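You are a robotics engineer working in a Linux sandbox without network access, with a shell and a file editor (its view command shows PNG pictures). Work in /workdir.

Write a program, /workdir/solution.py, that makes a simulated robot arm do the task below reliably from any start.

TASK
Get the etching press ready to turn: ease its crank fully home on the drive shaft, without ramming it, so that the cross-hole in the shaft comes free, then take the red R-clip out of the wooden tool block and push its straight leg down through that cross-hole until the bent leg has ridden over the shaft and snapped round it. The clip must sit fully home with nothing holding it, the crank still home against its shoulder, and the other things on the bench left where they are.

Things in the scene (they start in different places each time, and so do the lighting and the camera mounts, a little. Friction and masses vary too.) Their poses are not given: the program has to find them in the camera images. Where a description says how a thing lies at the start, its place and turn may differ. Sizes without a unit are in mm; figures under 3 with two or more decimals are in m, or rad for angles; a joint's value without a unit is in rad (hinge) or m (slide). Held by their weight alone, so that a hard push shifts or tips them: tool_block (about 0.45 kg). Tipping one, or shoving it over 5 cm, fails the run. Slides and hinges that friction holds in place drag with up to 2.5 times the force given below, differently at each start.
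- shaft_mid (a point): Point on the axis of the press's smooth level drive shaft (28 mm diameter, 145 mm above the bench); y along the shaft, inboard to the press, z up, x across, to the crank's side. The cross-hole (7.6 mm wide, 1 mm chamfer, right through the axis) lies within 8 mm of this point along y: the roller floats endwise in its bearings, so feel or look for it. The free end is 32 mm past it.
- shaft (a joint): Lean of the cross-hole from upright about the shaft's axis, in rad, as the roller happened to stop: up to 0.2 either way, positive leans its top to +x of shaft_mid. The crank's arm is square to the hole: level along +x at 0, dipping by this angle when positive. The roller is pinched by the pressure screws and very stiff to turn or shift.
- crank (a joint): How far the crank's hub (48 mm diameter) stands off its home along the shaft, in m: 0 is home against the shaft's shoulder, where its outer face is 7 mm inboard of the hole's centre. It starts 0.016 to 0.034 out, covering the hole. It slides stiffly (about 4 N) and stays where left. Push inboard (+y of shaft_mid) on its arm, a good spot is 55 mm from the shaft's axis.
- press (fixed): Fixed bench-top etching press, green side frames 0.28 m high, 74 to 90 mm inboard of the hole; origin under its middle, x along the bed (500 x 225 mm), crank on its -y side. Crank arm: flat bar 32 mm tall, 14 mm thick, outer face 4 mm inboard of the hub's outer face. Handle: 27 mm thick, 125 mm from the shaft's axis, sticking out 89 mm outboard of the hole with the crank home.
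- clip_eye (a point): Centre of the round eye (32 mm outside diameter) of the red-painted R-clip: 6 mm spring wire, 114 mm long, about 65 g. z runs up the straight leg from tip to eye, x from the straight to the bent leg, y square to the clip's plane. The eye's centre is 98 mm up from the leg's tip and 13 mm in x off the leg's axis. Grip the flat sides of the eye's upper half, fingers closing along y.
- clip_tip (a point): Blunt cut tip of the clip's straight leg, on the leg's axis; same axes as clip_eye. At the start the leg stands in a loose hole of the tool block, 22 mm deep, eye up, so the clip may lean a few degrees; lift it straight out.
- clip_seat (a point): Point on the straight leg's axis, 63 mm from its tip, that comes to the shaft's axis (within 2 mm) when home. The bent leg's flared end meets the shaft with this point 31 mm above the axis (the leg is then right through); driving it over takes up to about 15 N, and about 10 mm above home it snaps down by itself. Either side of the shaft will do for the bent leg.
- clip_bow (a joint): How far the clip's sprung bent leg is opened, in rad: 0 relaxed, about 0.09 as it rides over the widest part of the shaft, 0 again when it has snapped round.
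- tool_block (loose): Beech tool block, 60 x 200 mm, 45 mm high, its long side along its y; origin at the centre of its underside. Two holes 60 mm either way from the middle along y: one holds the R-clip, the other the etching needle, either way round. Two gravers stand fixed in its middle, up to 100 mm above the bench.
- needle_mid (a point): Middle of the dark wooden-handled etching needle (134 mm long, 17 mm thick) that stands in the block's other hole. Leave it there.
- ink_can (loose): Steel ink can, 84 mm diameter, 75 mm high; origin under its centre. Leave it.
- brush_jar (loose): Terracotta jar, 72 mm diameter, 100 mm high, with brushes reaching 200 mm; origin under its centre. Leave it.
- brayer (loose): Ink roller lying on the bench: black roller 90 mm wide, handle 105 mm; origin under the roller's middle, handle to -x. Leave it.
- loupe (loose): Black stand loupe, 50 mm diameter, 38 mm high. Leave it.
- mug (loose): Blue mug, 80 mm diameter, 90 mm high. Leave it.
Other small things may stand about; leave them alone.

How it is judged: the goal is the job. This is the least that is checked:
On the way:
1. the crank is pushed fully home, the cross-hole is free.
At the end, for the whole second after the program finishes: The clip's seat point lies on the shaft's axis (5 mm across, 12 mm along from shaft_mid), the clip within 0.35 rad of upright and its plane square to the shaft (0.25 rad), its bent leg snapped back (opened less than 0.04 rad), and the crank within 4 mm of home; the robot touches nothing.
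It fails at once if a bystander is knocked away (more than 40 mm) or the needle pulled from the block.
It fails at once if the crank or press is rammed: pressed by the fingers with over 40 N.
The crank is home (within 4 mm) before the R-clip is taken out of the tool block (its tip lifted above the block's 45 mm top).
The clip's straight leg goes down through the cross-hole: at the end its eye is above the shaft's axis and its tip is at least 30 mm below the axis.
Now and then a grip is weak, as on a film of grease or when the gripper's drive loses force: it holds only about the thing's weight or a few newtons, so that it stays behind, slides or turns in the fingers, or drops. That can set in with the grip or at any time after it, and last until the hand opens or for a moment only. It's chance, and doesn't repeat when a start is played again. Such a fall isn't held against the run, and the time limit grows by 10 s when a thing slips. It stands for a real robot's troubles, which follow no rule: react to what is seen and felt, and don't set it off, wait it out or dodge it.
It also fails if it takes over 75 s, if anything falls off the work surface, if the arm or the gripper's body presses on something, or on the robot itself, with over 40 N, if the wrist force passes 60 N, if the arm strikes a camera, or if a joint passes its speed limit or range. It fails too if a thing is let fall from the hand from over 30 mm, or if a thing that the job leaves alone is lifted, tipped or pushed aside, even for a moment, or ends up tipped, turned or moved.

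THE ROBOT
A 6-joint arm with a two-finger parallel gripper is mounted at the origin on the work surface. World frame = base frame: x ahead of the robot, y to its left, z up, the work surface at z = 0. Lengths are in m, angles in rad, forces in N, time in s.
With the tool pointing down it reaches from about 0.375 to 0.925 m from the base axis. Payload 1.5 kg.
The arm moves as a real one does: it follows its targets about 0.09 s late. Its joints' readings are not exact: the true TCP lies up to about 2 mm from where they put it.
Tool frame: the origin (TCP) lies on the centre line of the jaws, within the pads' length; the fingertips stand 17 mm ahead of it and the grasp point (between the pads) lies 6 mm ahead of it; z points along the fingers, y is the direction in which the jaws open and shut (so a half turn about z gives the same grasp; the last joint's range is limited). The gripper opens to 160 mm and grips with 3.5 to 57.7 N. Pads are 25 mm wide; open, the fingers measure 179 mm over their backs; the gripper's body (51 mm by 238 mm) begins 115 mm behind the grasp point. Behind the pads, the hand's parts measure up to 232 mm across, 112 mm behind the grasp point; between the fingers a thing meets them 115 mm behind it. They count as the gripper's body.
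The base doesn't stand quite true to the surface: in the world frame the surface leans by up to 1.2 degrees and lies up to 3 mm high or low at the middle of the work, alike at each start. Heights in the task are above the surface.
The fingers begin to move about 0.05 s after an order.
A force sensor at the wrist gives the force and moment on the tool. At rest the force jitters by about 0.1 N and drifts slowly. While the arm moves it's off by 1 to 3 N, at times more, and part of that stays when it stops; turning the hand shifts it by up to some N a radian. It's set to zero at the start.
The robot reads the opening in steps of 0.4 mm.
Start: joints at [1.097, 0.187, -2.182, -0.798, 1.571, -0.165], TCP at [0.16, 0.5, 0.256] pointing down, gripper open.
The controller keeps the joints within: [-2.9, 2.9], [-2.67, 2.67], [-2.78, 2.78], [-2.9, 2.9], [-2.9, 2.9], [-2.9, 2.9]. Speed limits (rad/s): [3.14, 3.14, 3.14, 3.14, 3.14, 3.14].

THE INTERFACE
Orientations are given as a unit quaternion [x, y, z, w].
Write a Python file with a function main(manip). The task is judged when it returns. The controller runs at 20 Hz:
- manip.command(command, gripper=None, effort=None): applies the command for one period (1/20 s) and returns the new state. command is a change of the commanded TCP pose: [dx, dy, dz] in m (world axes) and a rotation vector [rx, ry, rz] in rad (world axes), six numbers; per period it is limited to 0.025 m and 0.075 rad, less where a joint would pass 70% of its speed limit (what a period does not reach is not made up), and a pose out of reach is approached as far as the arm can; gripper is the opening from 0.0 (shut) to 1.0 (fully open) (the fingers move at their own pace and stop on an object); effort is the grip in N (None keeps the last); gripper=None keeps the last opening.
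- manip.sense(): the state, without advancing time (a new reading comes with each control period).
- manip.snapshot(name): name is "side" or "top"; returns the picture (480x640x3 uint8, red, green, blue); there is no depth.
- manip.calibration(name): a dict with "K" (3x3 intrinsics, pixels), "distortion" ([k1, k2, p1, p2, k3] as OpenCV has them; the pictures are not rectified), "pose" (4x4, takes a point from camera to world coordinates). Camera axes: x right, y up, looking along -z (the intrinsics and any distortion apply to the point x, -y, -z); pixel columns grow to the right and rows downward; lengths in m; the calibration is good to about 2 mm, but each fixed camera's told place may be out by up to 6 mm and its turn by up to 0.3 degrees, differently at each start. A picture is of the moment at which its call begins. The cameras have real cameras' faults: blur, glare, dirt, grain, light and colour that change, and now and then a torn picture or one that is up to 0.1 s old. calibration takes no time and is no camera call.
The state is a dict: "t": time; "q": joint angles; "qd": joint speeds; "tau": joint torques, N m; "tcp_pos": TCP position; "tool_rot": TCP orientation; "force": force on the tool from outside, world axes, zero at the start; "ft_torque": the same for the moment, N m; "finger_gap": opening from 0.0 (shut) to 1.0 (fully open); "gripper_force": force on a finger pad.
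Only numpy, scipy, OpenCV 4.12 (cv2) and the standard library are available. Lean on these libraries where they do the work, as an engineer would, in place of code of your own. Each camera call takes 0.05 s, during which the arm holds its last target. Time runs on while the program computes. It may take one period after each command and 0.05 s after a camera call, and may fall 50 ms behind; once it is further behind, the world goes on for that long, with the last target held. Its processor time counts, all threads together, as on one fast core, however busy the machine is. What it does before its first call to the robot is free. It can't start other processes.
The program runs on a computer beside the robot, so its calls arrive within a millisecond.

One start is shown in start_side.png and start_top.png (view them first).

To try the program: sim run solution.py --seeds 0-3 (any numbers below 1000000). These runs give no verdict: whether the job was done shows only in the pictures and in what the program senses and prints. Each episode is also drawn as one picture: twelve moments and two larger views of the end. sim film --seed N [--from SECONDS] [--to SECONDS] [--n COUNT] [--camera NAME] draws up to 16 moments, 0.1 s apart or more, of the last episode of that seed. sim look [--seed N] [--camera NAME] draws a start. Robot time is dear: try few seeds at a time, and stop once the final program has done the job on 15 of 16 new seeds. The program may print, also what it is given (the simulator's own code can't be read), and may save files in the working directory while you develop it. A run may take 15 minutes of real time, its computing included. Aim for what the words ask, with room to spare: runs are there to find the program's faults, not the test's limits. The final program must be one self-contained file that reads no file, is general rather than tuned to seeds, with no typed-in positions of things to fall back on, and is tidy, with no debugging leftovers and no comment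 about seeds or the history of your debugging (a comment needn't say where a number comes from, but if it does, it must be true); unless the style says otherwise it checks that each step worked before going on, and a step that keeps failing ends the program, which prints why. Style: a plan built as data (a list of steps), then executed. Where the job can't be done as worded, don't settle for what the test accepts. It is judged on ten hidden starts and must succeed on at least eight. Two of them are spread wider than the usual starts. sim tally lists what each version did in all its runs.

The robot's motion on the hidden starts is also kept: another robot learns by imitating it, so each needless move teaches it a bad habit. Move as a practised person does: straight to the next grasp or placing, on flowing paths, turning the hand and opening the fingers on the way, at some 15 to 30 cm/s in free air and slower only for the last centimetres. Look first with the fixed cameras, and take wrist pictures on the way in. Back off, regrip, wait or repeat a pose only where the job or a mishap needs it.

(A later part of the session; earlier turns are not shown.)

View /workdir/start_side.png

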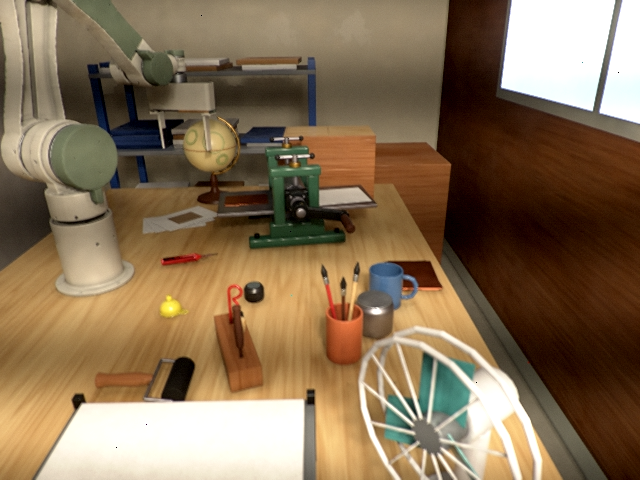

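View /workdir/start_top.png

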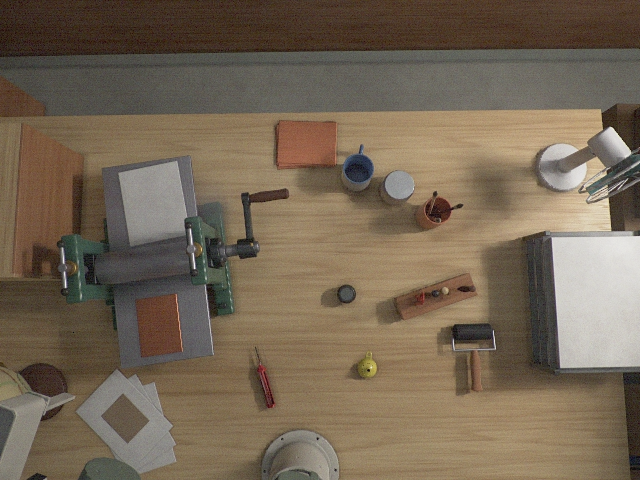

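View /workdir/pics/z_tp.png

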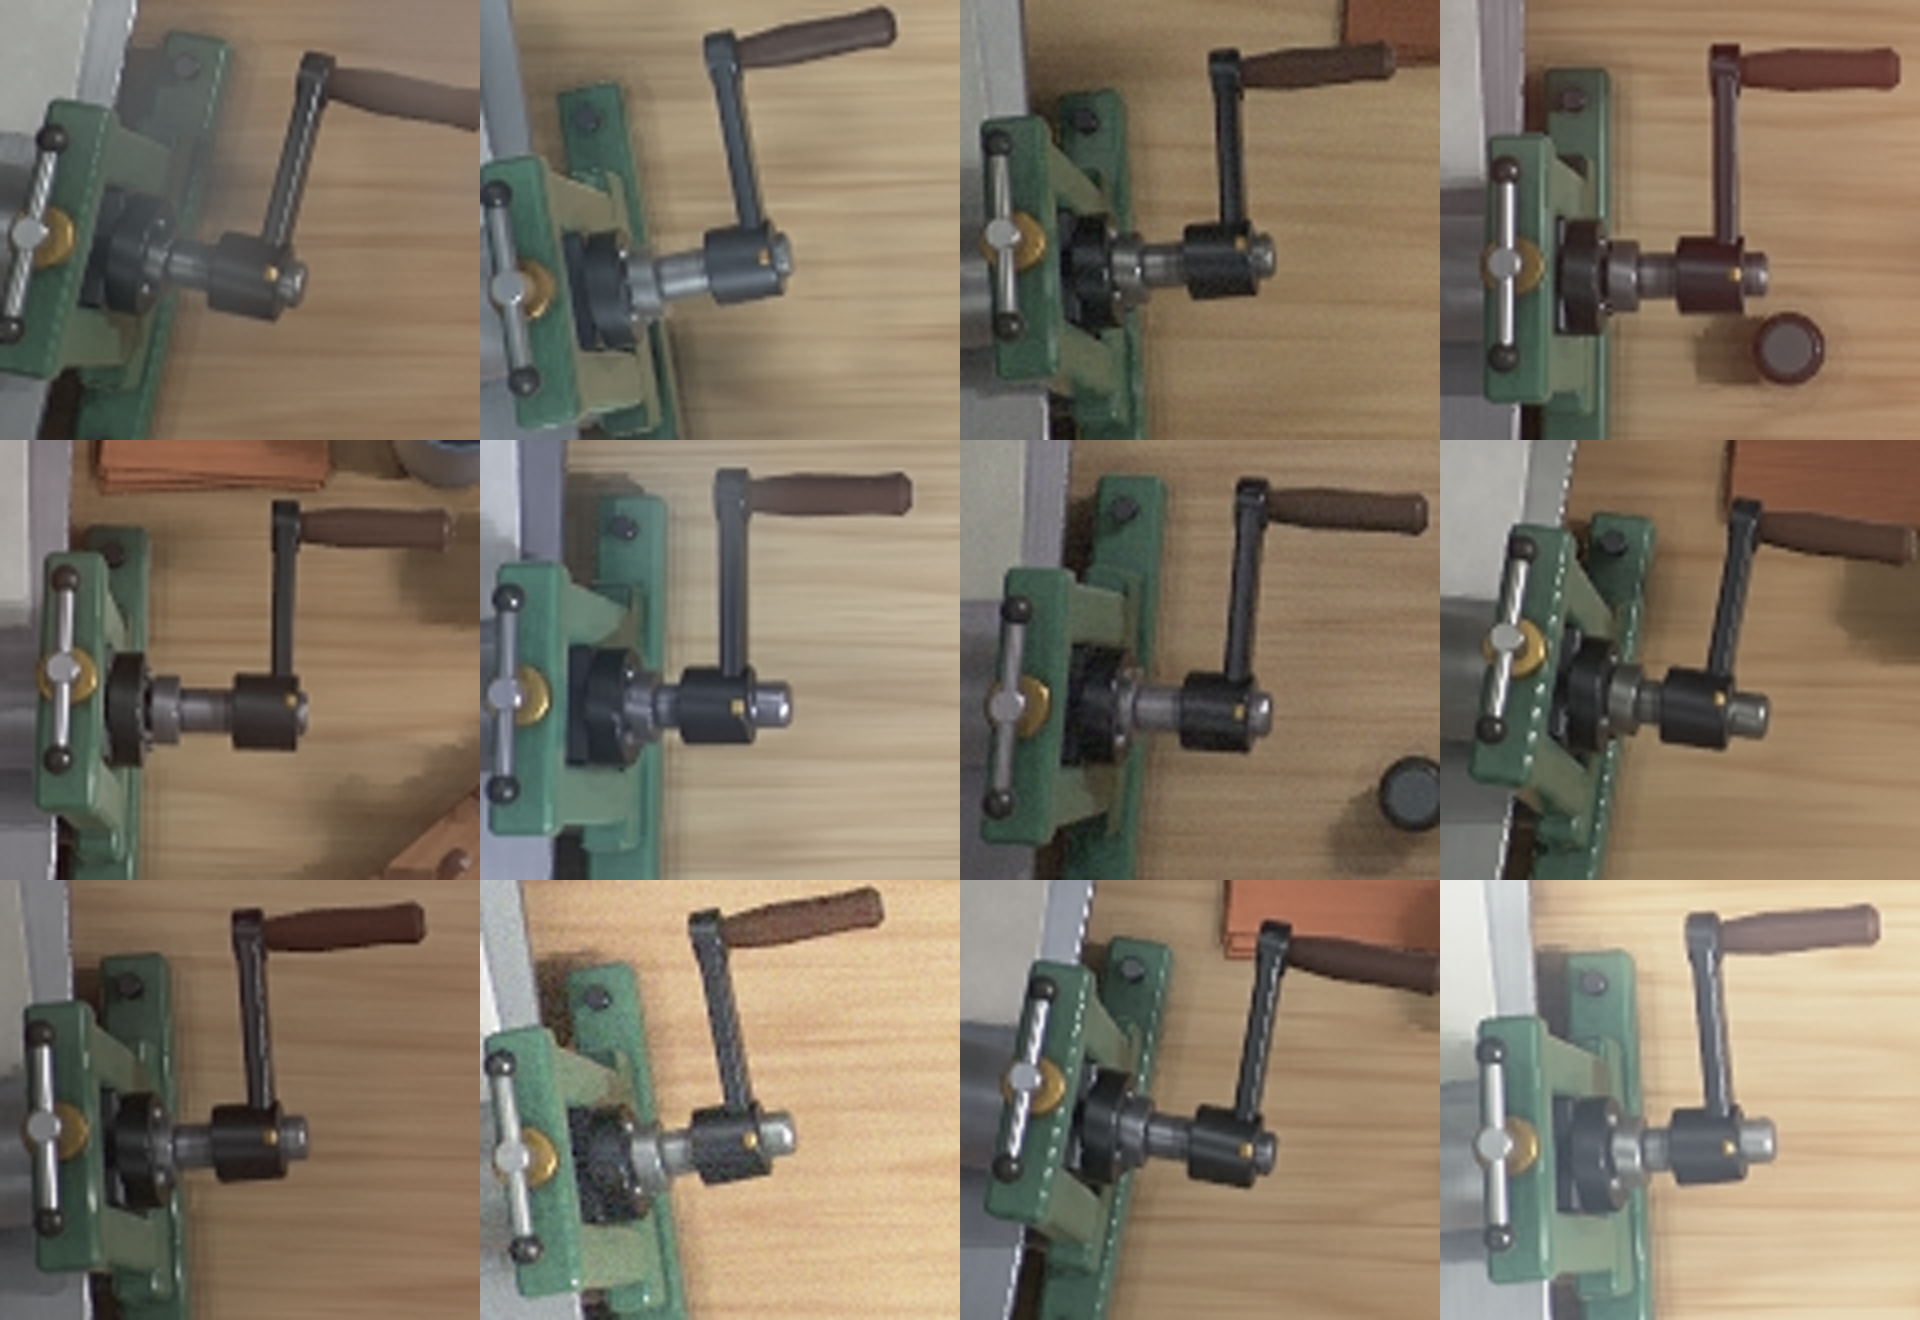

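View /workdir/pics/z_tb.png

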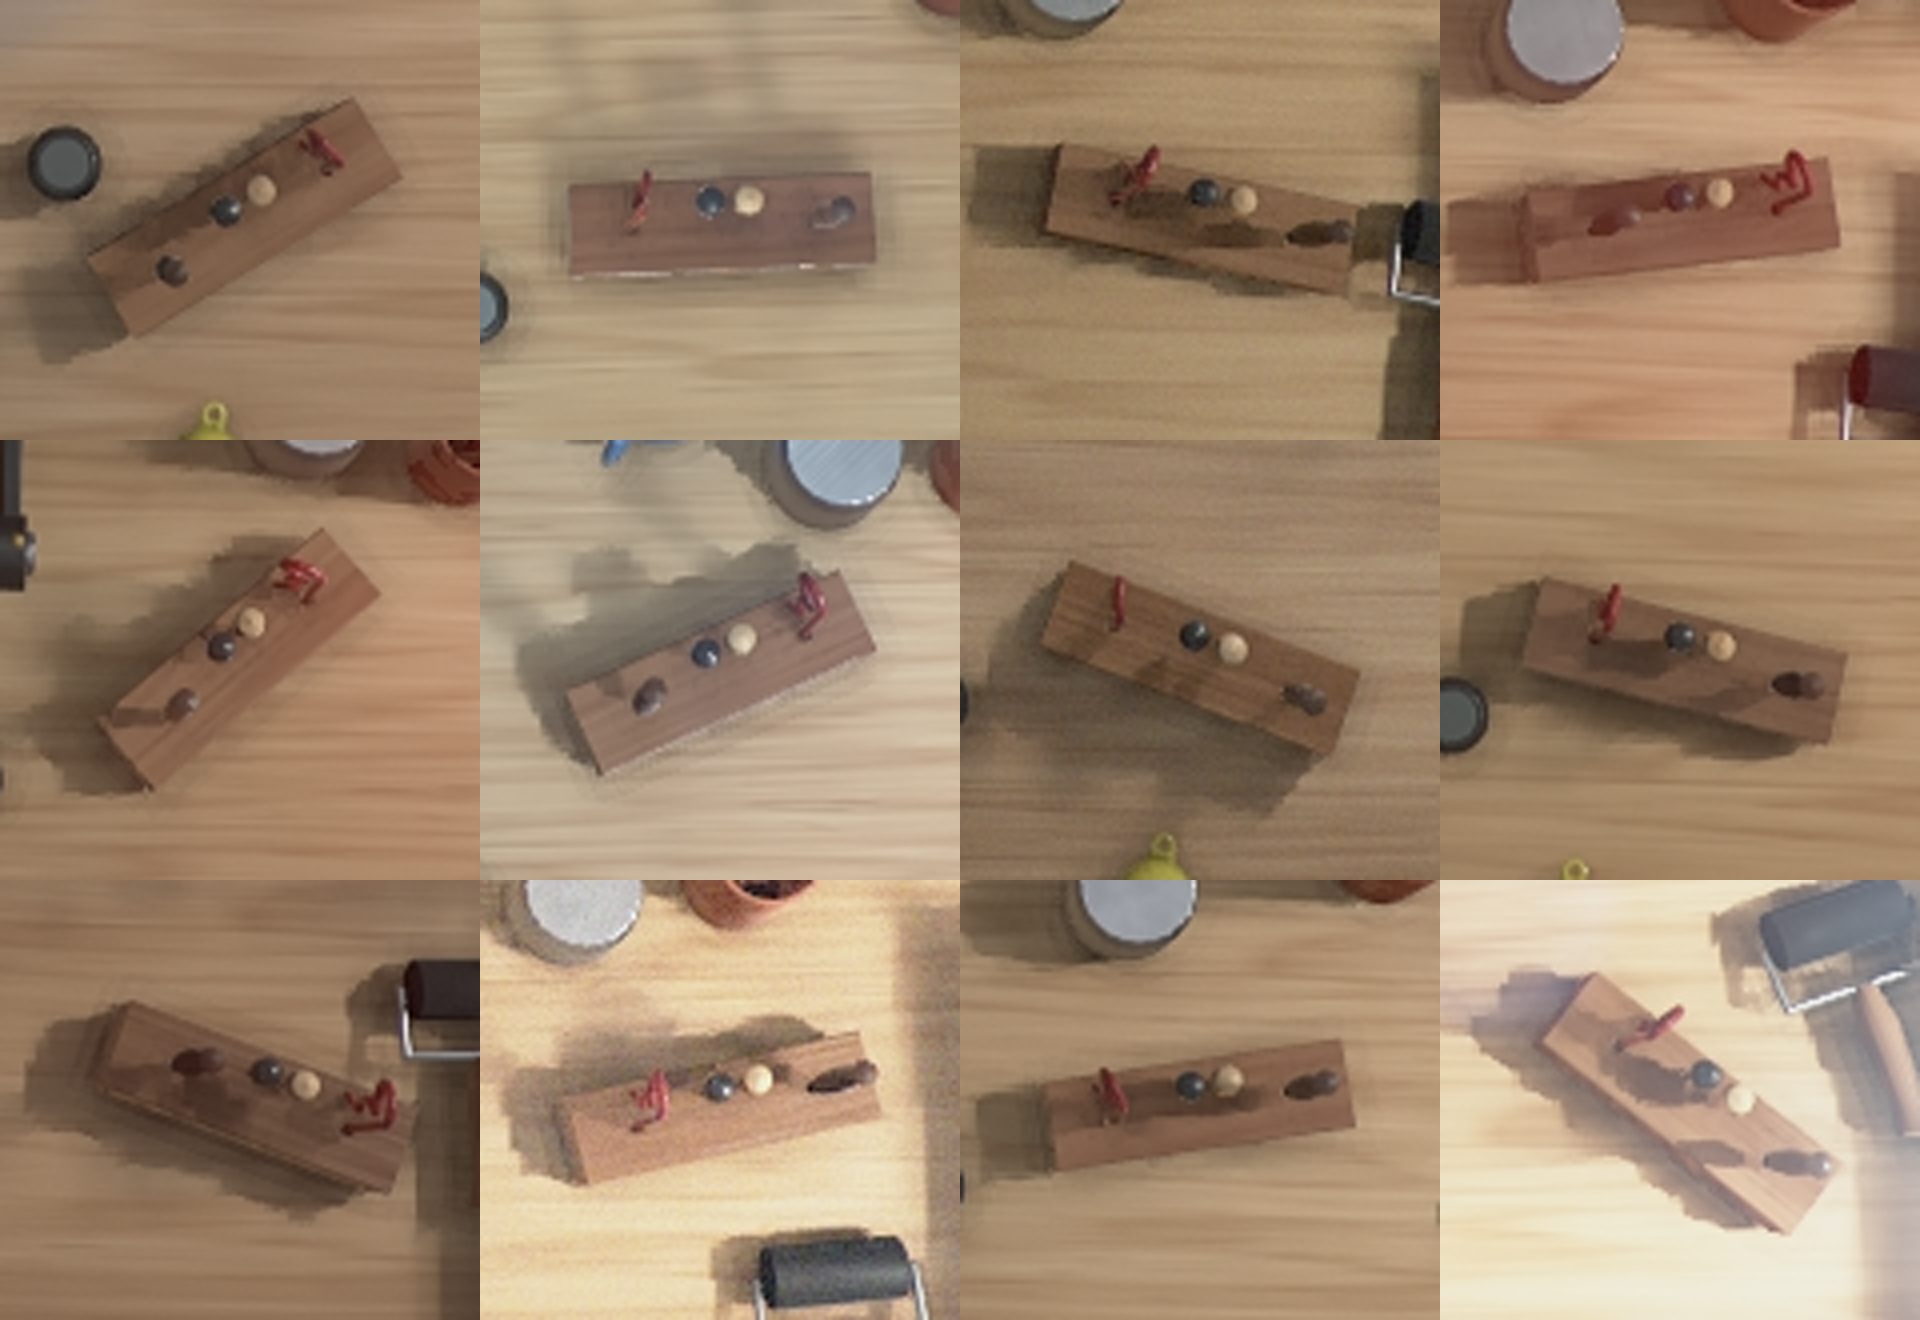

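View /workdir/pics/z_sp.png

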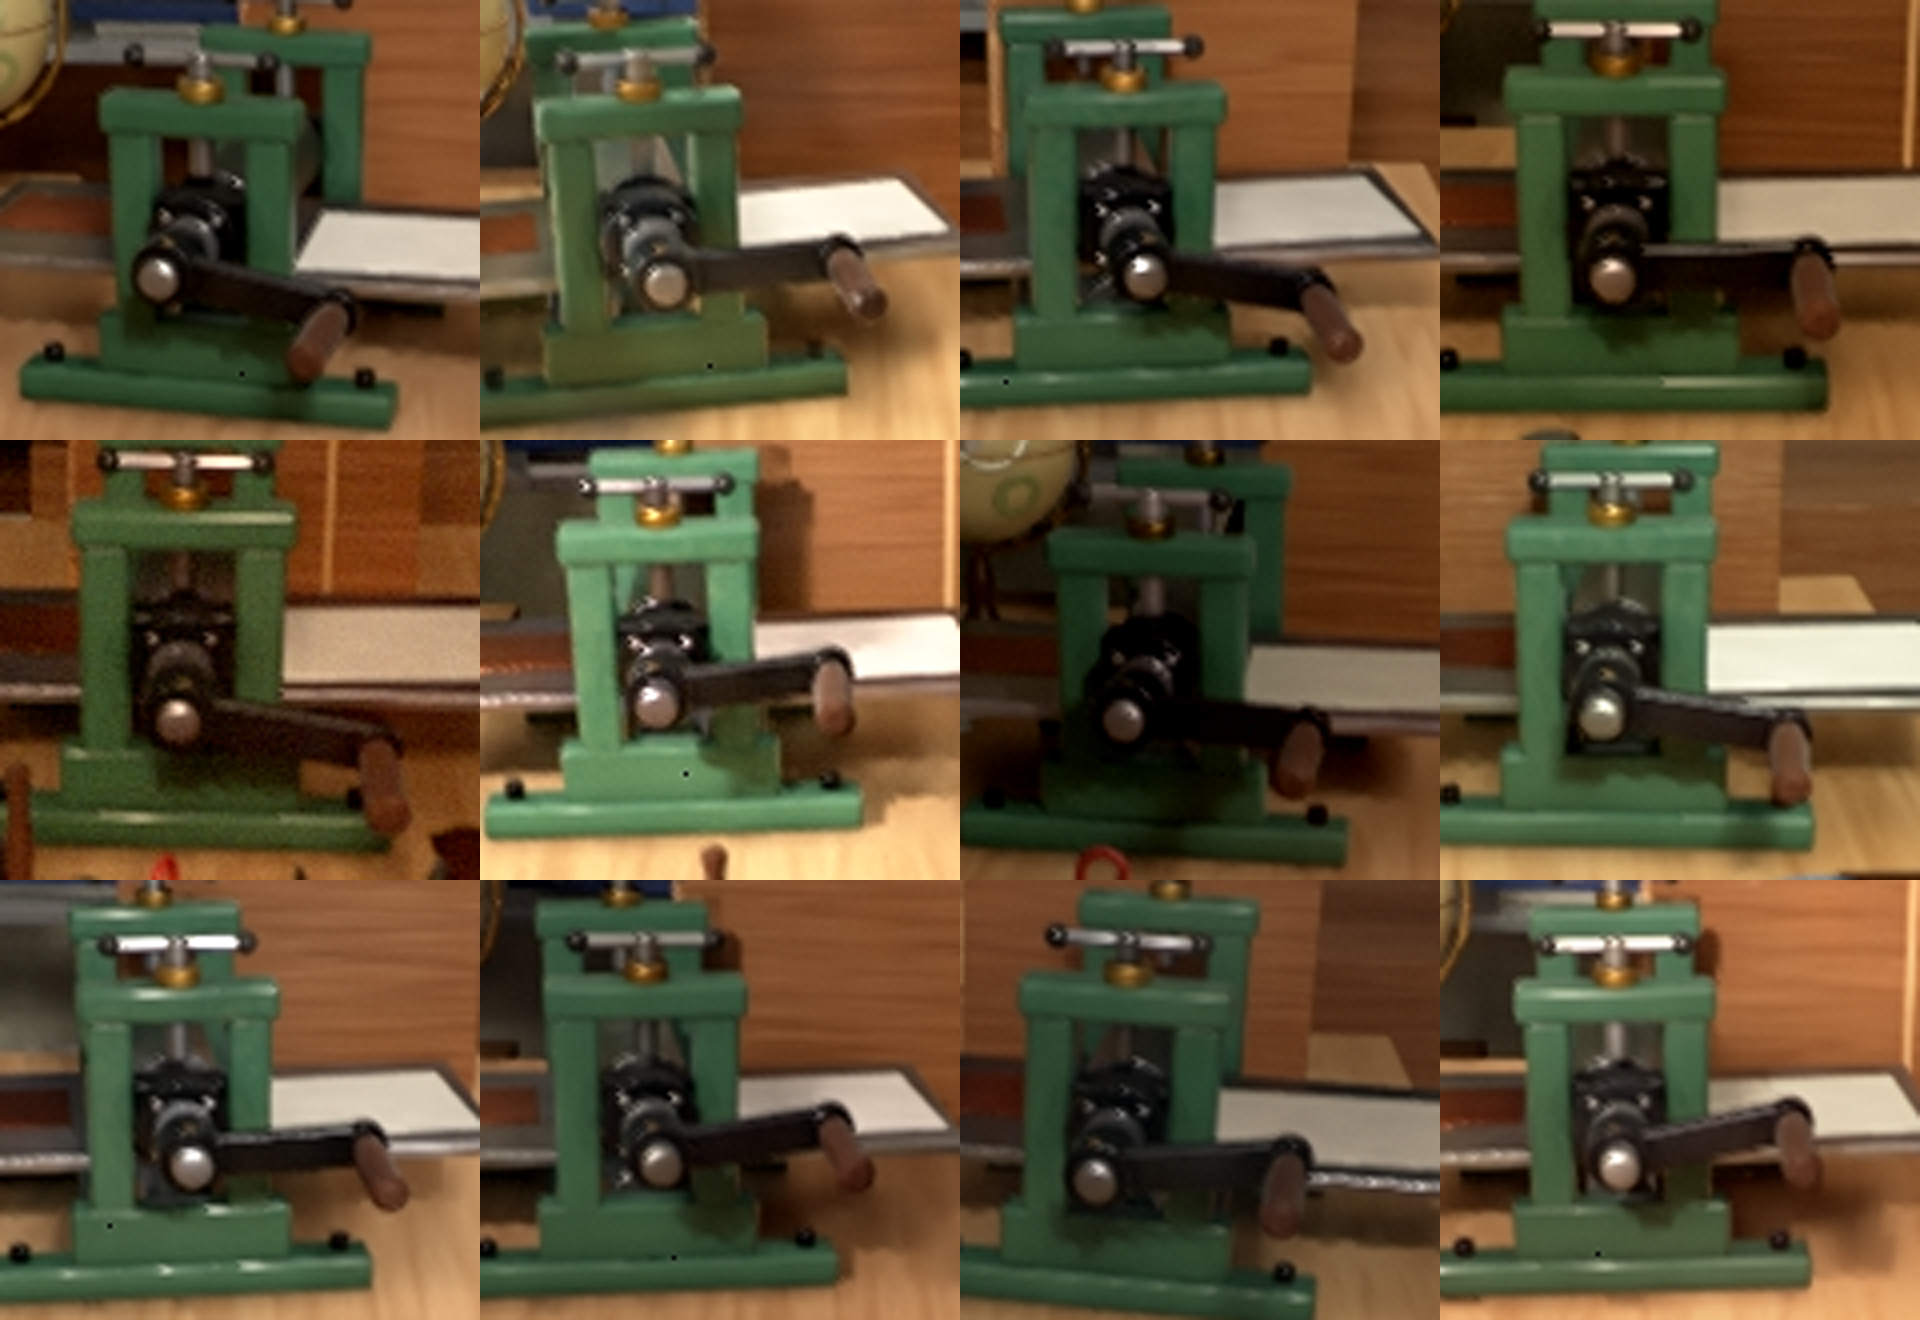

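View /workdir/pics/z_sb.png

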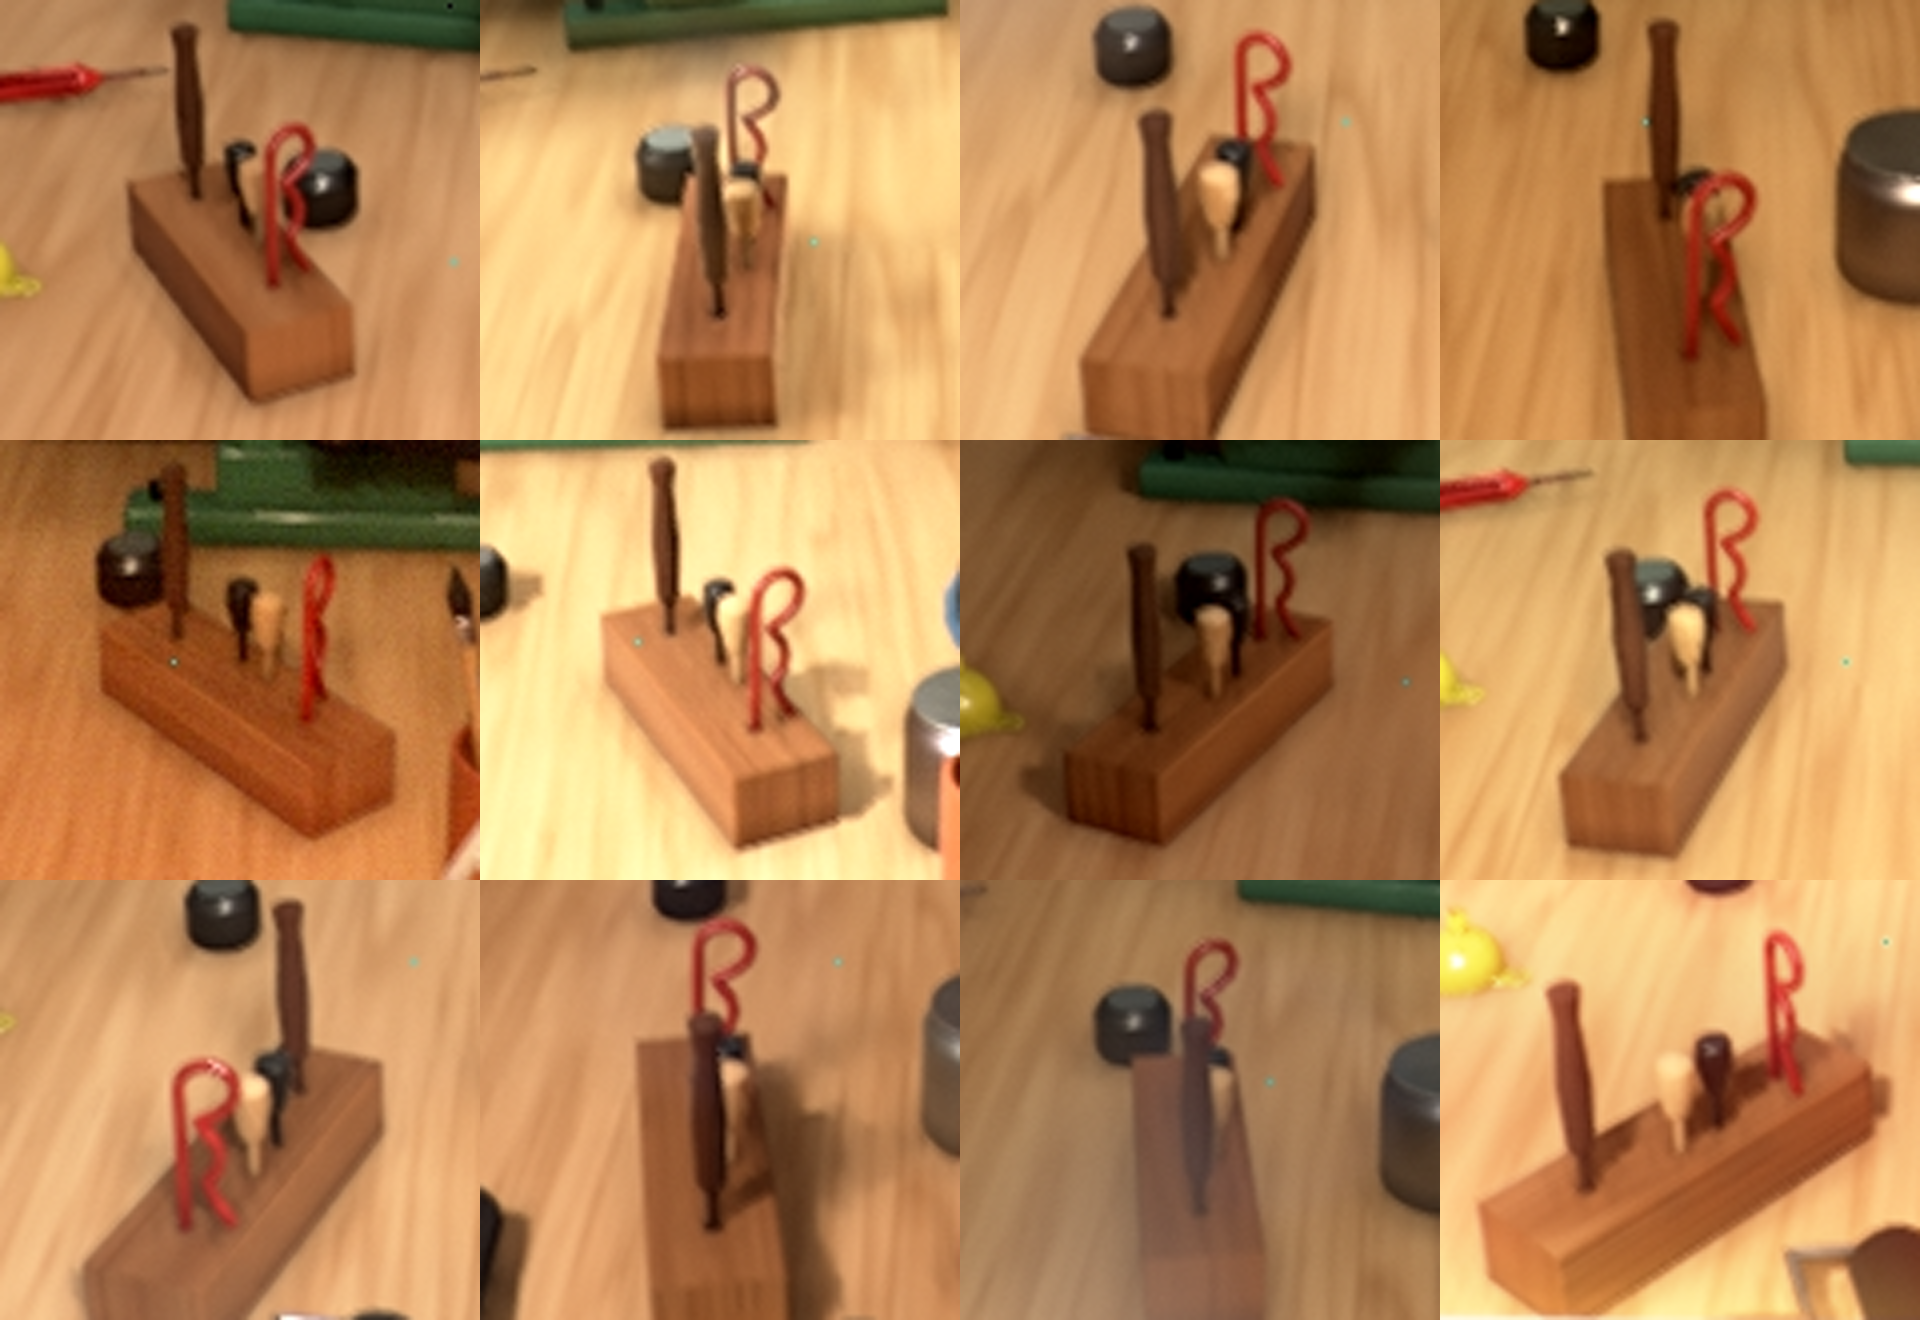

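```bash
cd /workdir; cat > v3.py <<'E'
import pickle,cv2,numpy as np
def grid(im,x0,y0,x1,y1,z):
    o=cv2.resize(im[y0:y1,x0:x1],None,fx=z,fy=z,interpolation=cv2.INTER_CUBIC)
    o=(255*(o/255.)**.75).astype(np.uint8)
    for x in range((x0+9)//10*10,x1,10):
        X=int((x-x0+.5)*z); cv2.line(o,(X,0),(X,12),(0,0,255),1); cv2.putText(o,str(x),(X-12,24),0,.4,(0,0,255),1)
        for y in range((y0+9)//10*10,y1,10): cv2.circle(o,(X,int((y-y0+.5)*z)),1,(0,255,255),-1)
    for y in range((y0+9)//10*10,y1,10):
        Y=int((y-y0+.5)*z); cv2.putText(o,str(y),(0,Y+4),0,.4,(0,0,255),1)
    return o
d=pickle.load(open('data/s5.pkl','rb'))
t=np.mean(d['top'],0).astype(np.uint8)[...,::-1]; s=np.mean(d['side'],0).astype(np.uint8)[...,::-1]
cv2.imwrite('pics/a.png',grid(t,25,170,285,390,7))
cv2.imwrite('pics/b.png',grid(s,210,130,380,260,10))
d=pickle.load(open('data/s8.pkl','rb'));s=np.mean(d['side'],0).astype(np.uint8)[...,::-1]
d=pickle.load(open('data/s3.pkl','rb'));s2=np.mean(d['side'],0).astype(np.uint8)[...,::-1]
cv2.imwrite('pics/c.png',np.hstack([grid(s,220,310,260,370,16),grid(s2,290,300,330,360,16)]))
E
python3 v3.py
```

View /workdir/pics/a.png

View /workdir/pics/b.png

View /workdir/pics/c.png

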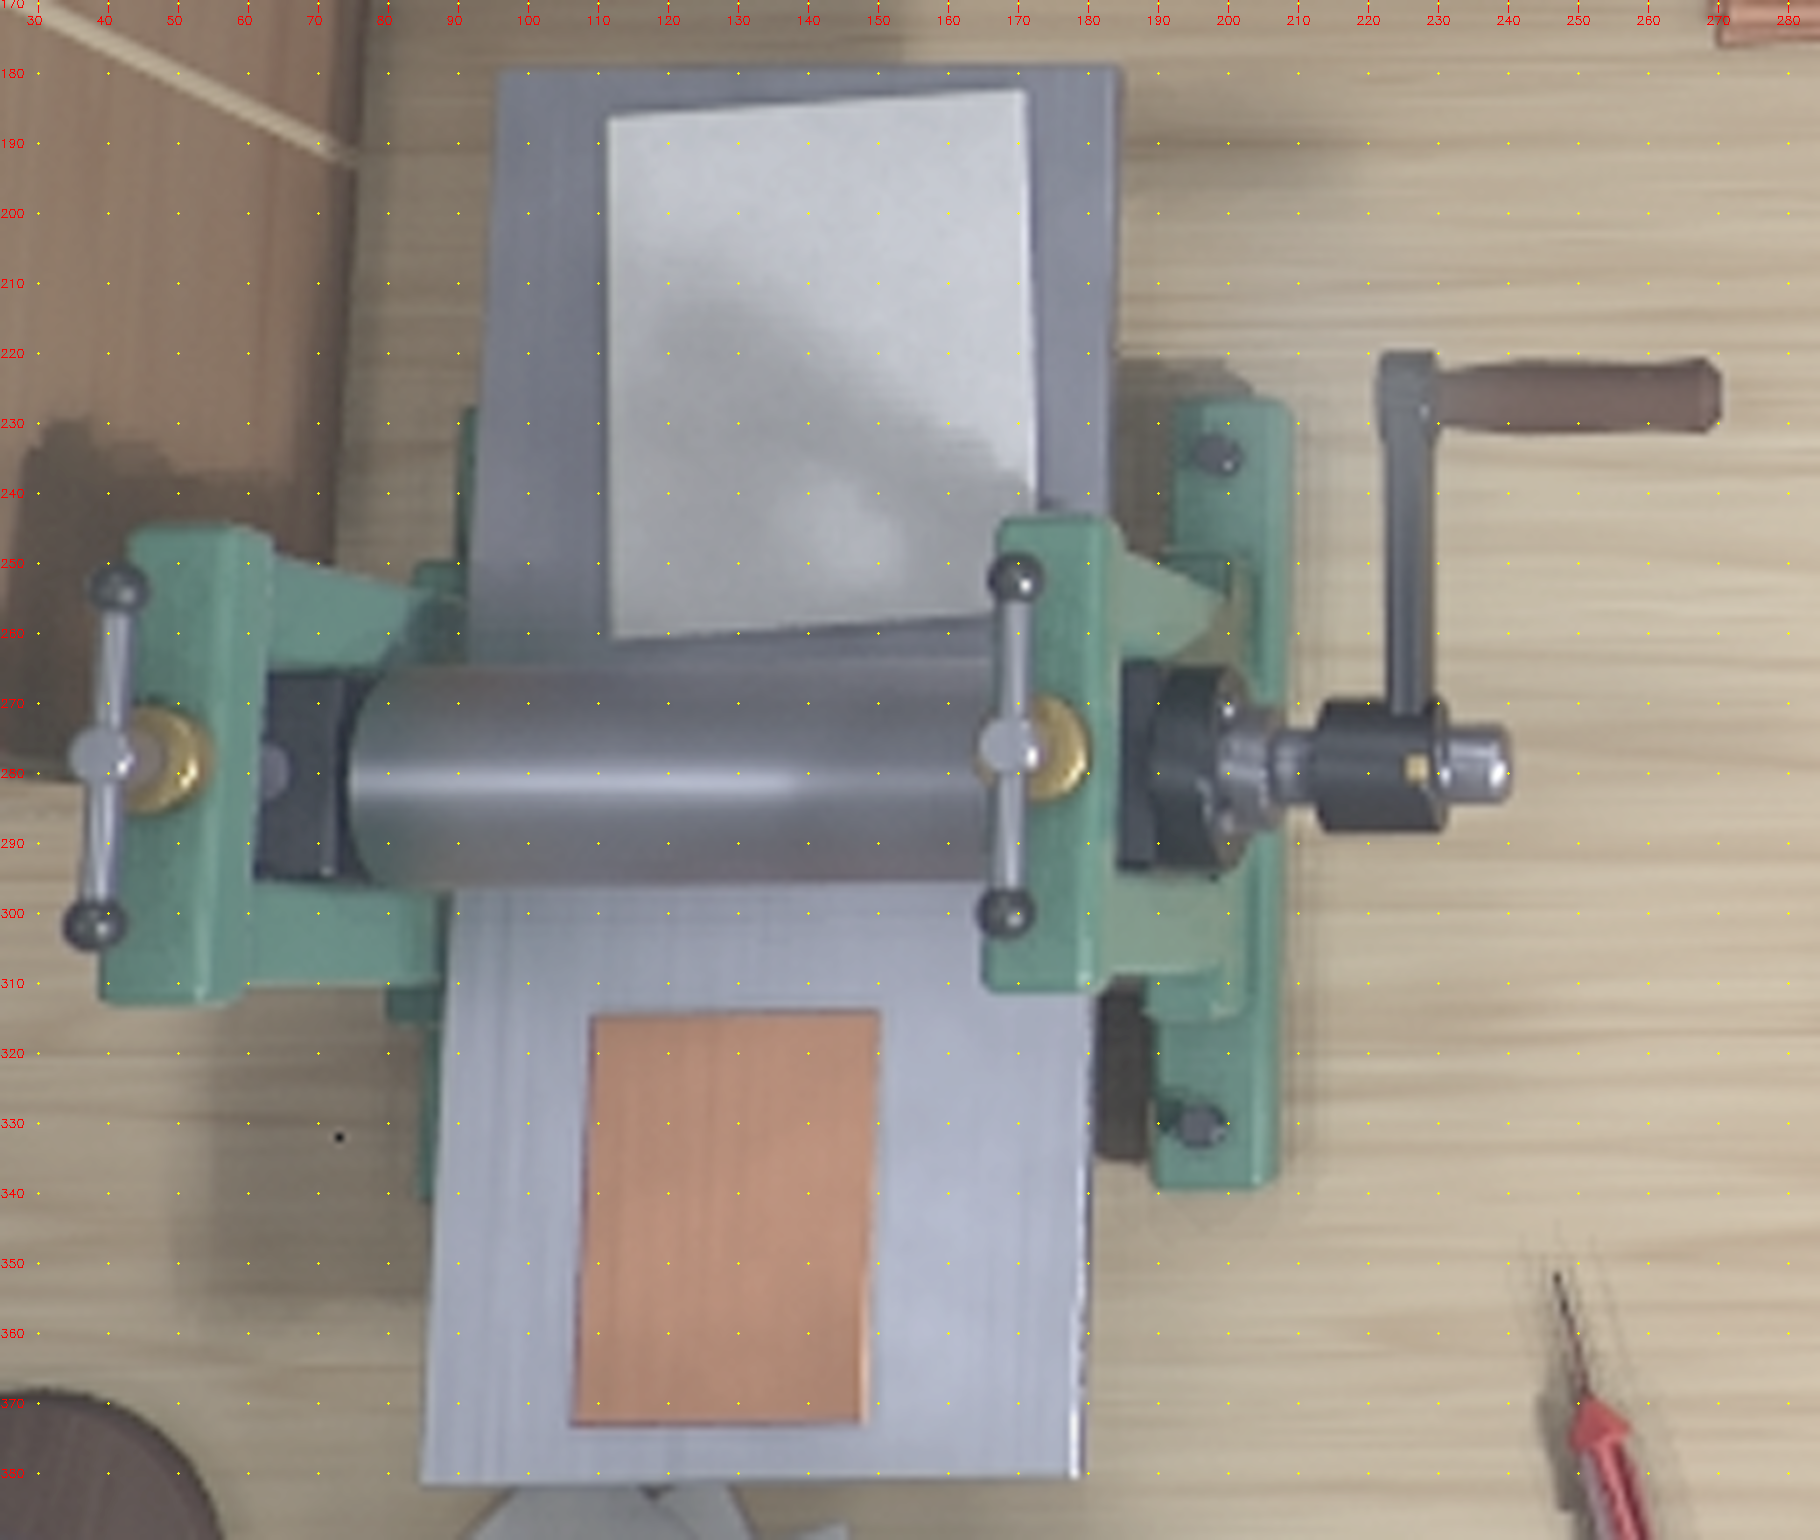

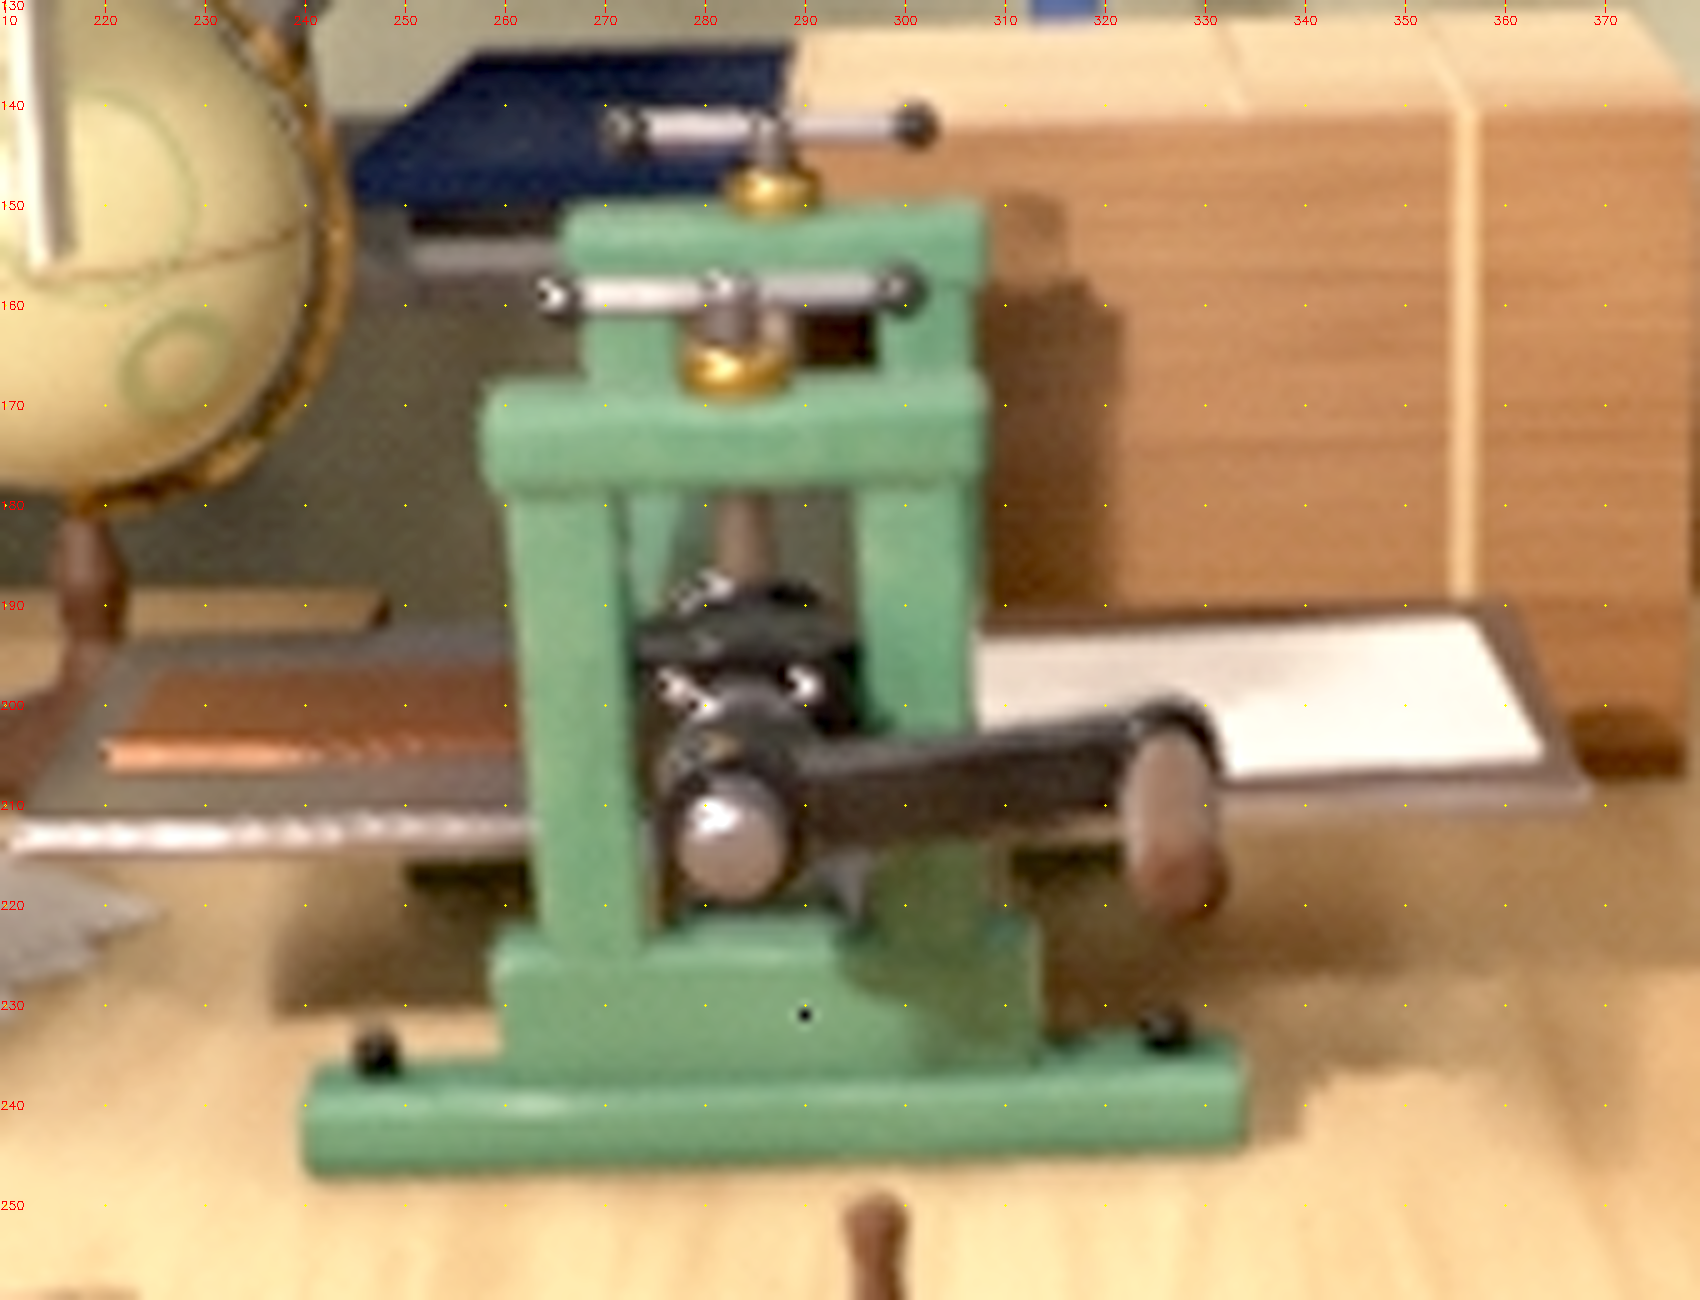

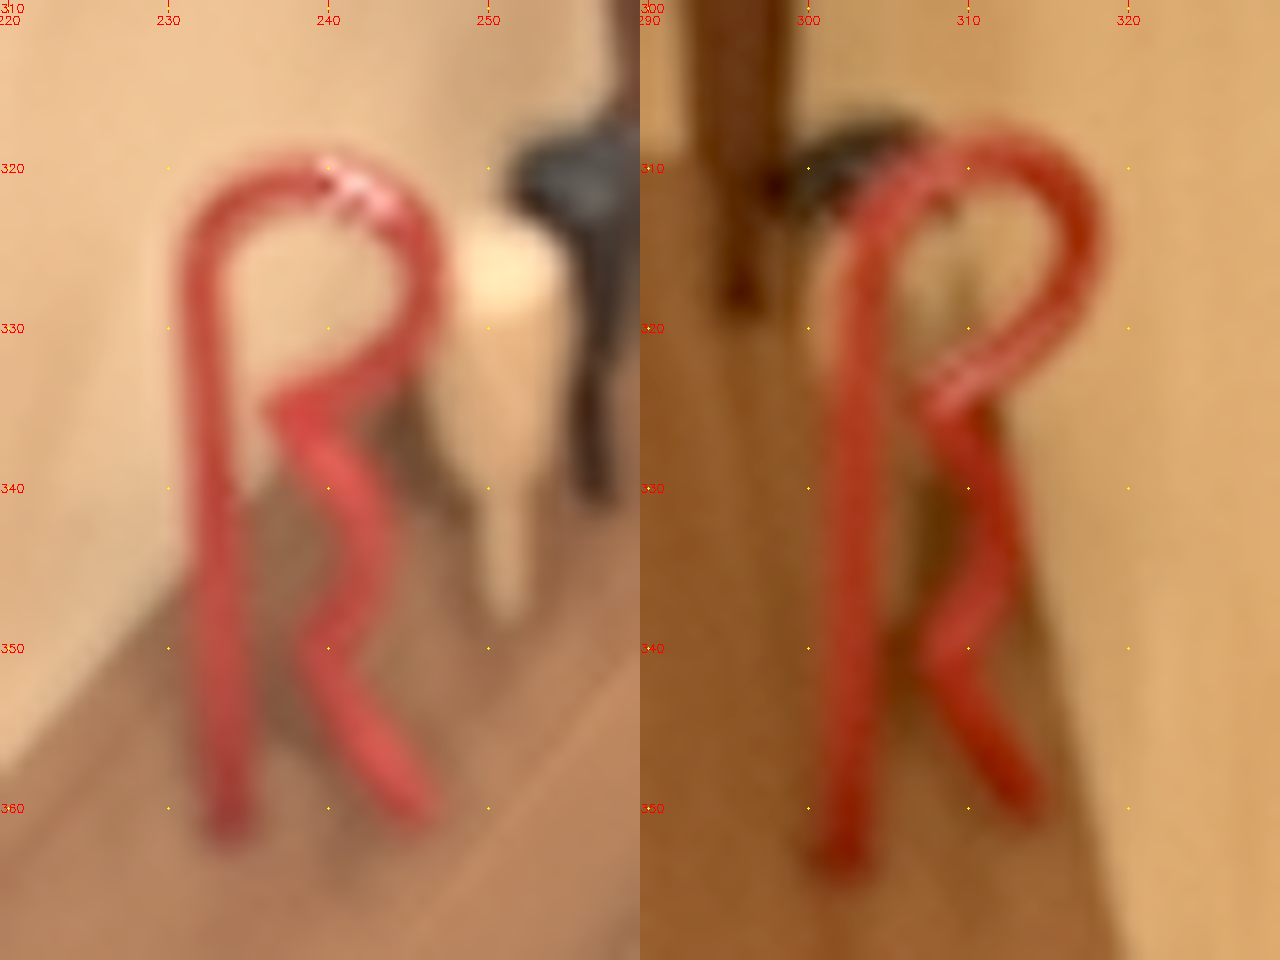

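```bash
cd /workdir; cat > v4.py <<'E'
import pickle,cv2,numpy as np
np.set_printoptions(precision=1,suppress=True)
d=pickle.load(open('data/s5.pkl','rb'))
def ray(c,uv):
    k=d[c+'_cal'];n=cv2.undistortPoints(np.array([[uv]],float),k['K'],k['distortion'])[0,0]
    v=k['pose'][:3,:3]@[n[0],-n[1],-1];return k['pose'][:3,3],v/np.linalg.norm(v)
def tri(a,b):
    A=0;B=0
    for o,v in (ray('top',a),ray('side',b)):
        M=np.eye(3)-np.outer(v,v);A=A+M;B=B+M@o
    return np.linalg.solve(A,B)
P={'ballN+':((169.7,252.3),(299.5,158.2)),'ballN-':((168.2,300),(265.5,159)),'ballF+':((41.3,253.7),(301,142)),'ballF-':((38,301.7),(272,142.3)),
'bolt+':((198,234.5),(326,232)),'bolt-':((196,330),(247,234.5)),'end':((239,278.7),(282.7,213.5)),'hend':((270,226),(327.5,217)),
'bed+-':((184.5,179),(368.5,208)),'bed--':((178.5,380.5),(210,212)),'bed++':((95.5,179.5),(360,189.5)),'bed-+':((84.5,381),(222,193)),
'foot+':((209,226.5),(334,242)),'foot-':((207,339.5),(241,247)),
'cap+':((182,243),(308,169.5)),'cap-':((180,311),(258,171)),'pap':((171,182.5),(364,205)),'pap2':((111.5,186.3),(356.5,191.3)),'cu':((148.5,373),(220,205))}
W={k:tri(*v) for k,v in P.items()}
o=(W['ballN+']+W['ballN-']+W['ballF+']+W['ballF-'])/4;o[2]=0
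y=(W['ballF+']+W['ballF-']-W['ballN+']-W['ballN-']);y[2]=0;y/=np.linalg.norm(y);R=np.array([[y[1],-y[0],0],y,[0,0,1]])
print(o*1000,y*1000)
for k in W:print(k,R@(W[k]-o)*1000)
def onz(uv,z):
    a,v=ray('top',uv);return R@(a+v*(z-a[2])/v[2]-o)*1000
def ony(uv,yy):
    a,v=ray('side',uv);a=R@(a-o);v=R@v;return (a+v*(yy-a[1])/v[1])*1000
for n,uv,z in (('capin',(166.5,270),.245),('footin',(191.5,240),.02),('hubin',(212.5,270),.145),('hubout',(230,270),.145),('armin',(222.5,245),.16),('armout',(229.5,245),.13),('boss',(225,220),.16),('roller',(120,264.5),.145),('roller',(120,295.5),.145),('flange',(193,265),.145),('collar',(206,271),.145)):print(n,onz(uv,z))
for uv in ((258,178.5),(260.5,180),(271.5,180),(295,180),(305,180),(258.5,226),(313.5,225),(260,237),(240,239)):print(uv,ony(uv,-.16))
E
python3 v4.py
```

```text
[487.  375.2   0. ] [  -1.6 1000.     0. ]
ballN+ [  50.  -133.7  276.2]
ballN- [ -50.  -133.8  275.2]
ballF+ [ 50.3 134.2 274.2]
ballF- [-50.3 133.2 274.6]
bolt+ [ 127.7 -134.4   40.2]
bolt- [-120.9 -134.5   35.8]
end [   1.9 -259.5  147.5]
hend [ 125.6 -334.   161.6]
bed+- [ 260.4 -114.2  110.7]
bed-- [-235.2 -112.8  105. ]
bed++ [259.2 109.8 106.6]
bed-+ [-235.   110.3  100.2]
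foot+ [ 152.7 -157.3   15.2]
foot- [-143.4 -154.9    1.6]
cap+ [  74.4 -150.3  245.9]
cap- [ -72.6 -149.8  243.3]
pap [250.8 -80.5 110. ]
pap2 [240.9  66.3 112.6]
cu [-216.7  -41.3  104.4]
capin [  17.2 -118.5  245. ]
footin [ 118.  -112.5   20. ]
hubin [  25.  -196.1  145. ]
hubout [  24.4 -237.5  145. ]
armin [  82.6 -221.6  160. ]
armout [  86.8 -232.9  130. ]
boss [ 142.9 -226.7  160. ]
roller [ 41.5  22.3 145. ]
roller [-31.6  18.7 145. ]
flange [  37.7 -149.8  145. ]
collar [  22.9 -180.8  145. ]
(258, 178.5) [ -74.7 -160.   223.1]
(260.5, 180) [ -67.6 -160.   218.5]
(271.5, 180) [ -35.1 -160.   218. ]
(295, 180) [  34.3 -160.   217. ]
(305, 180) [  63.9 -160.   216.5]
(258.5, 226) [ -82.4 -160.    73.3]
(313.5, 225) [  87.  -160.    73.8]
(260, 237) [ -80.  -160.    36.7]
(240, 239) [-142.6 -160.    31. ]
```

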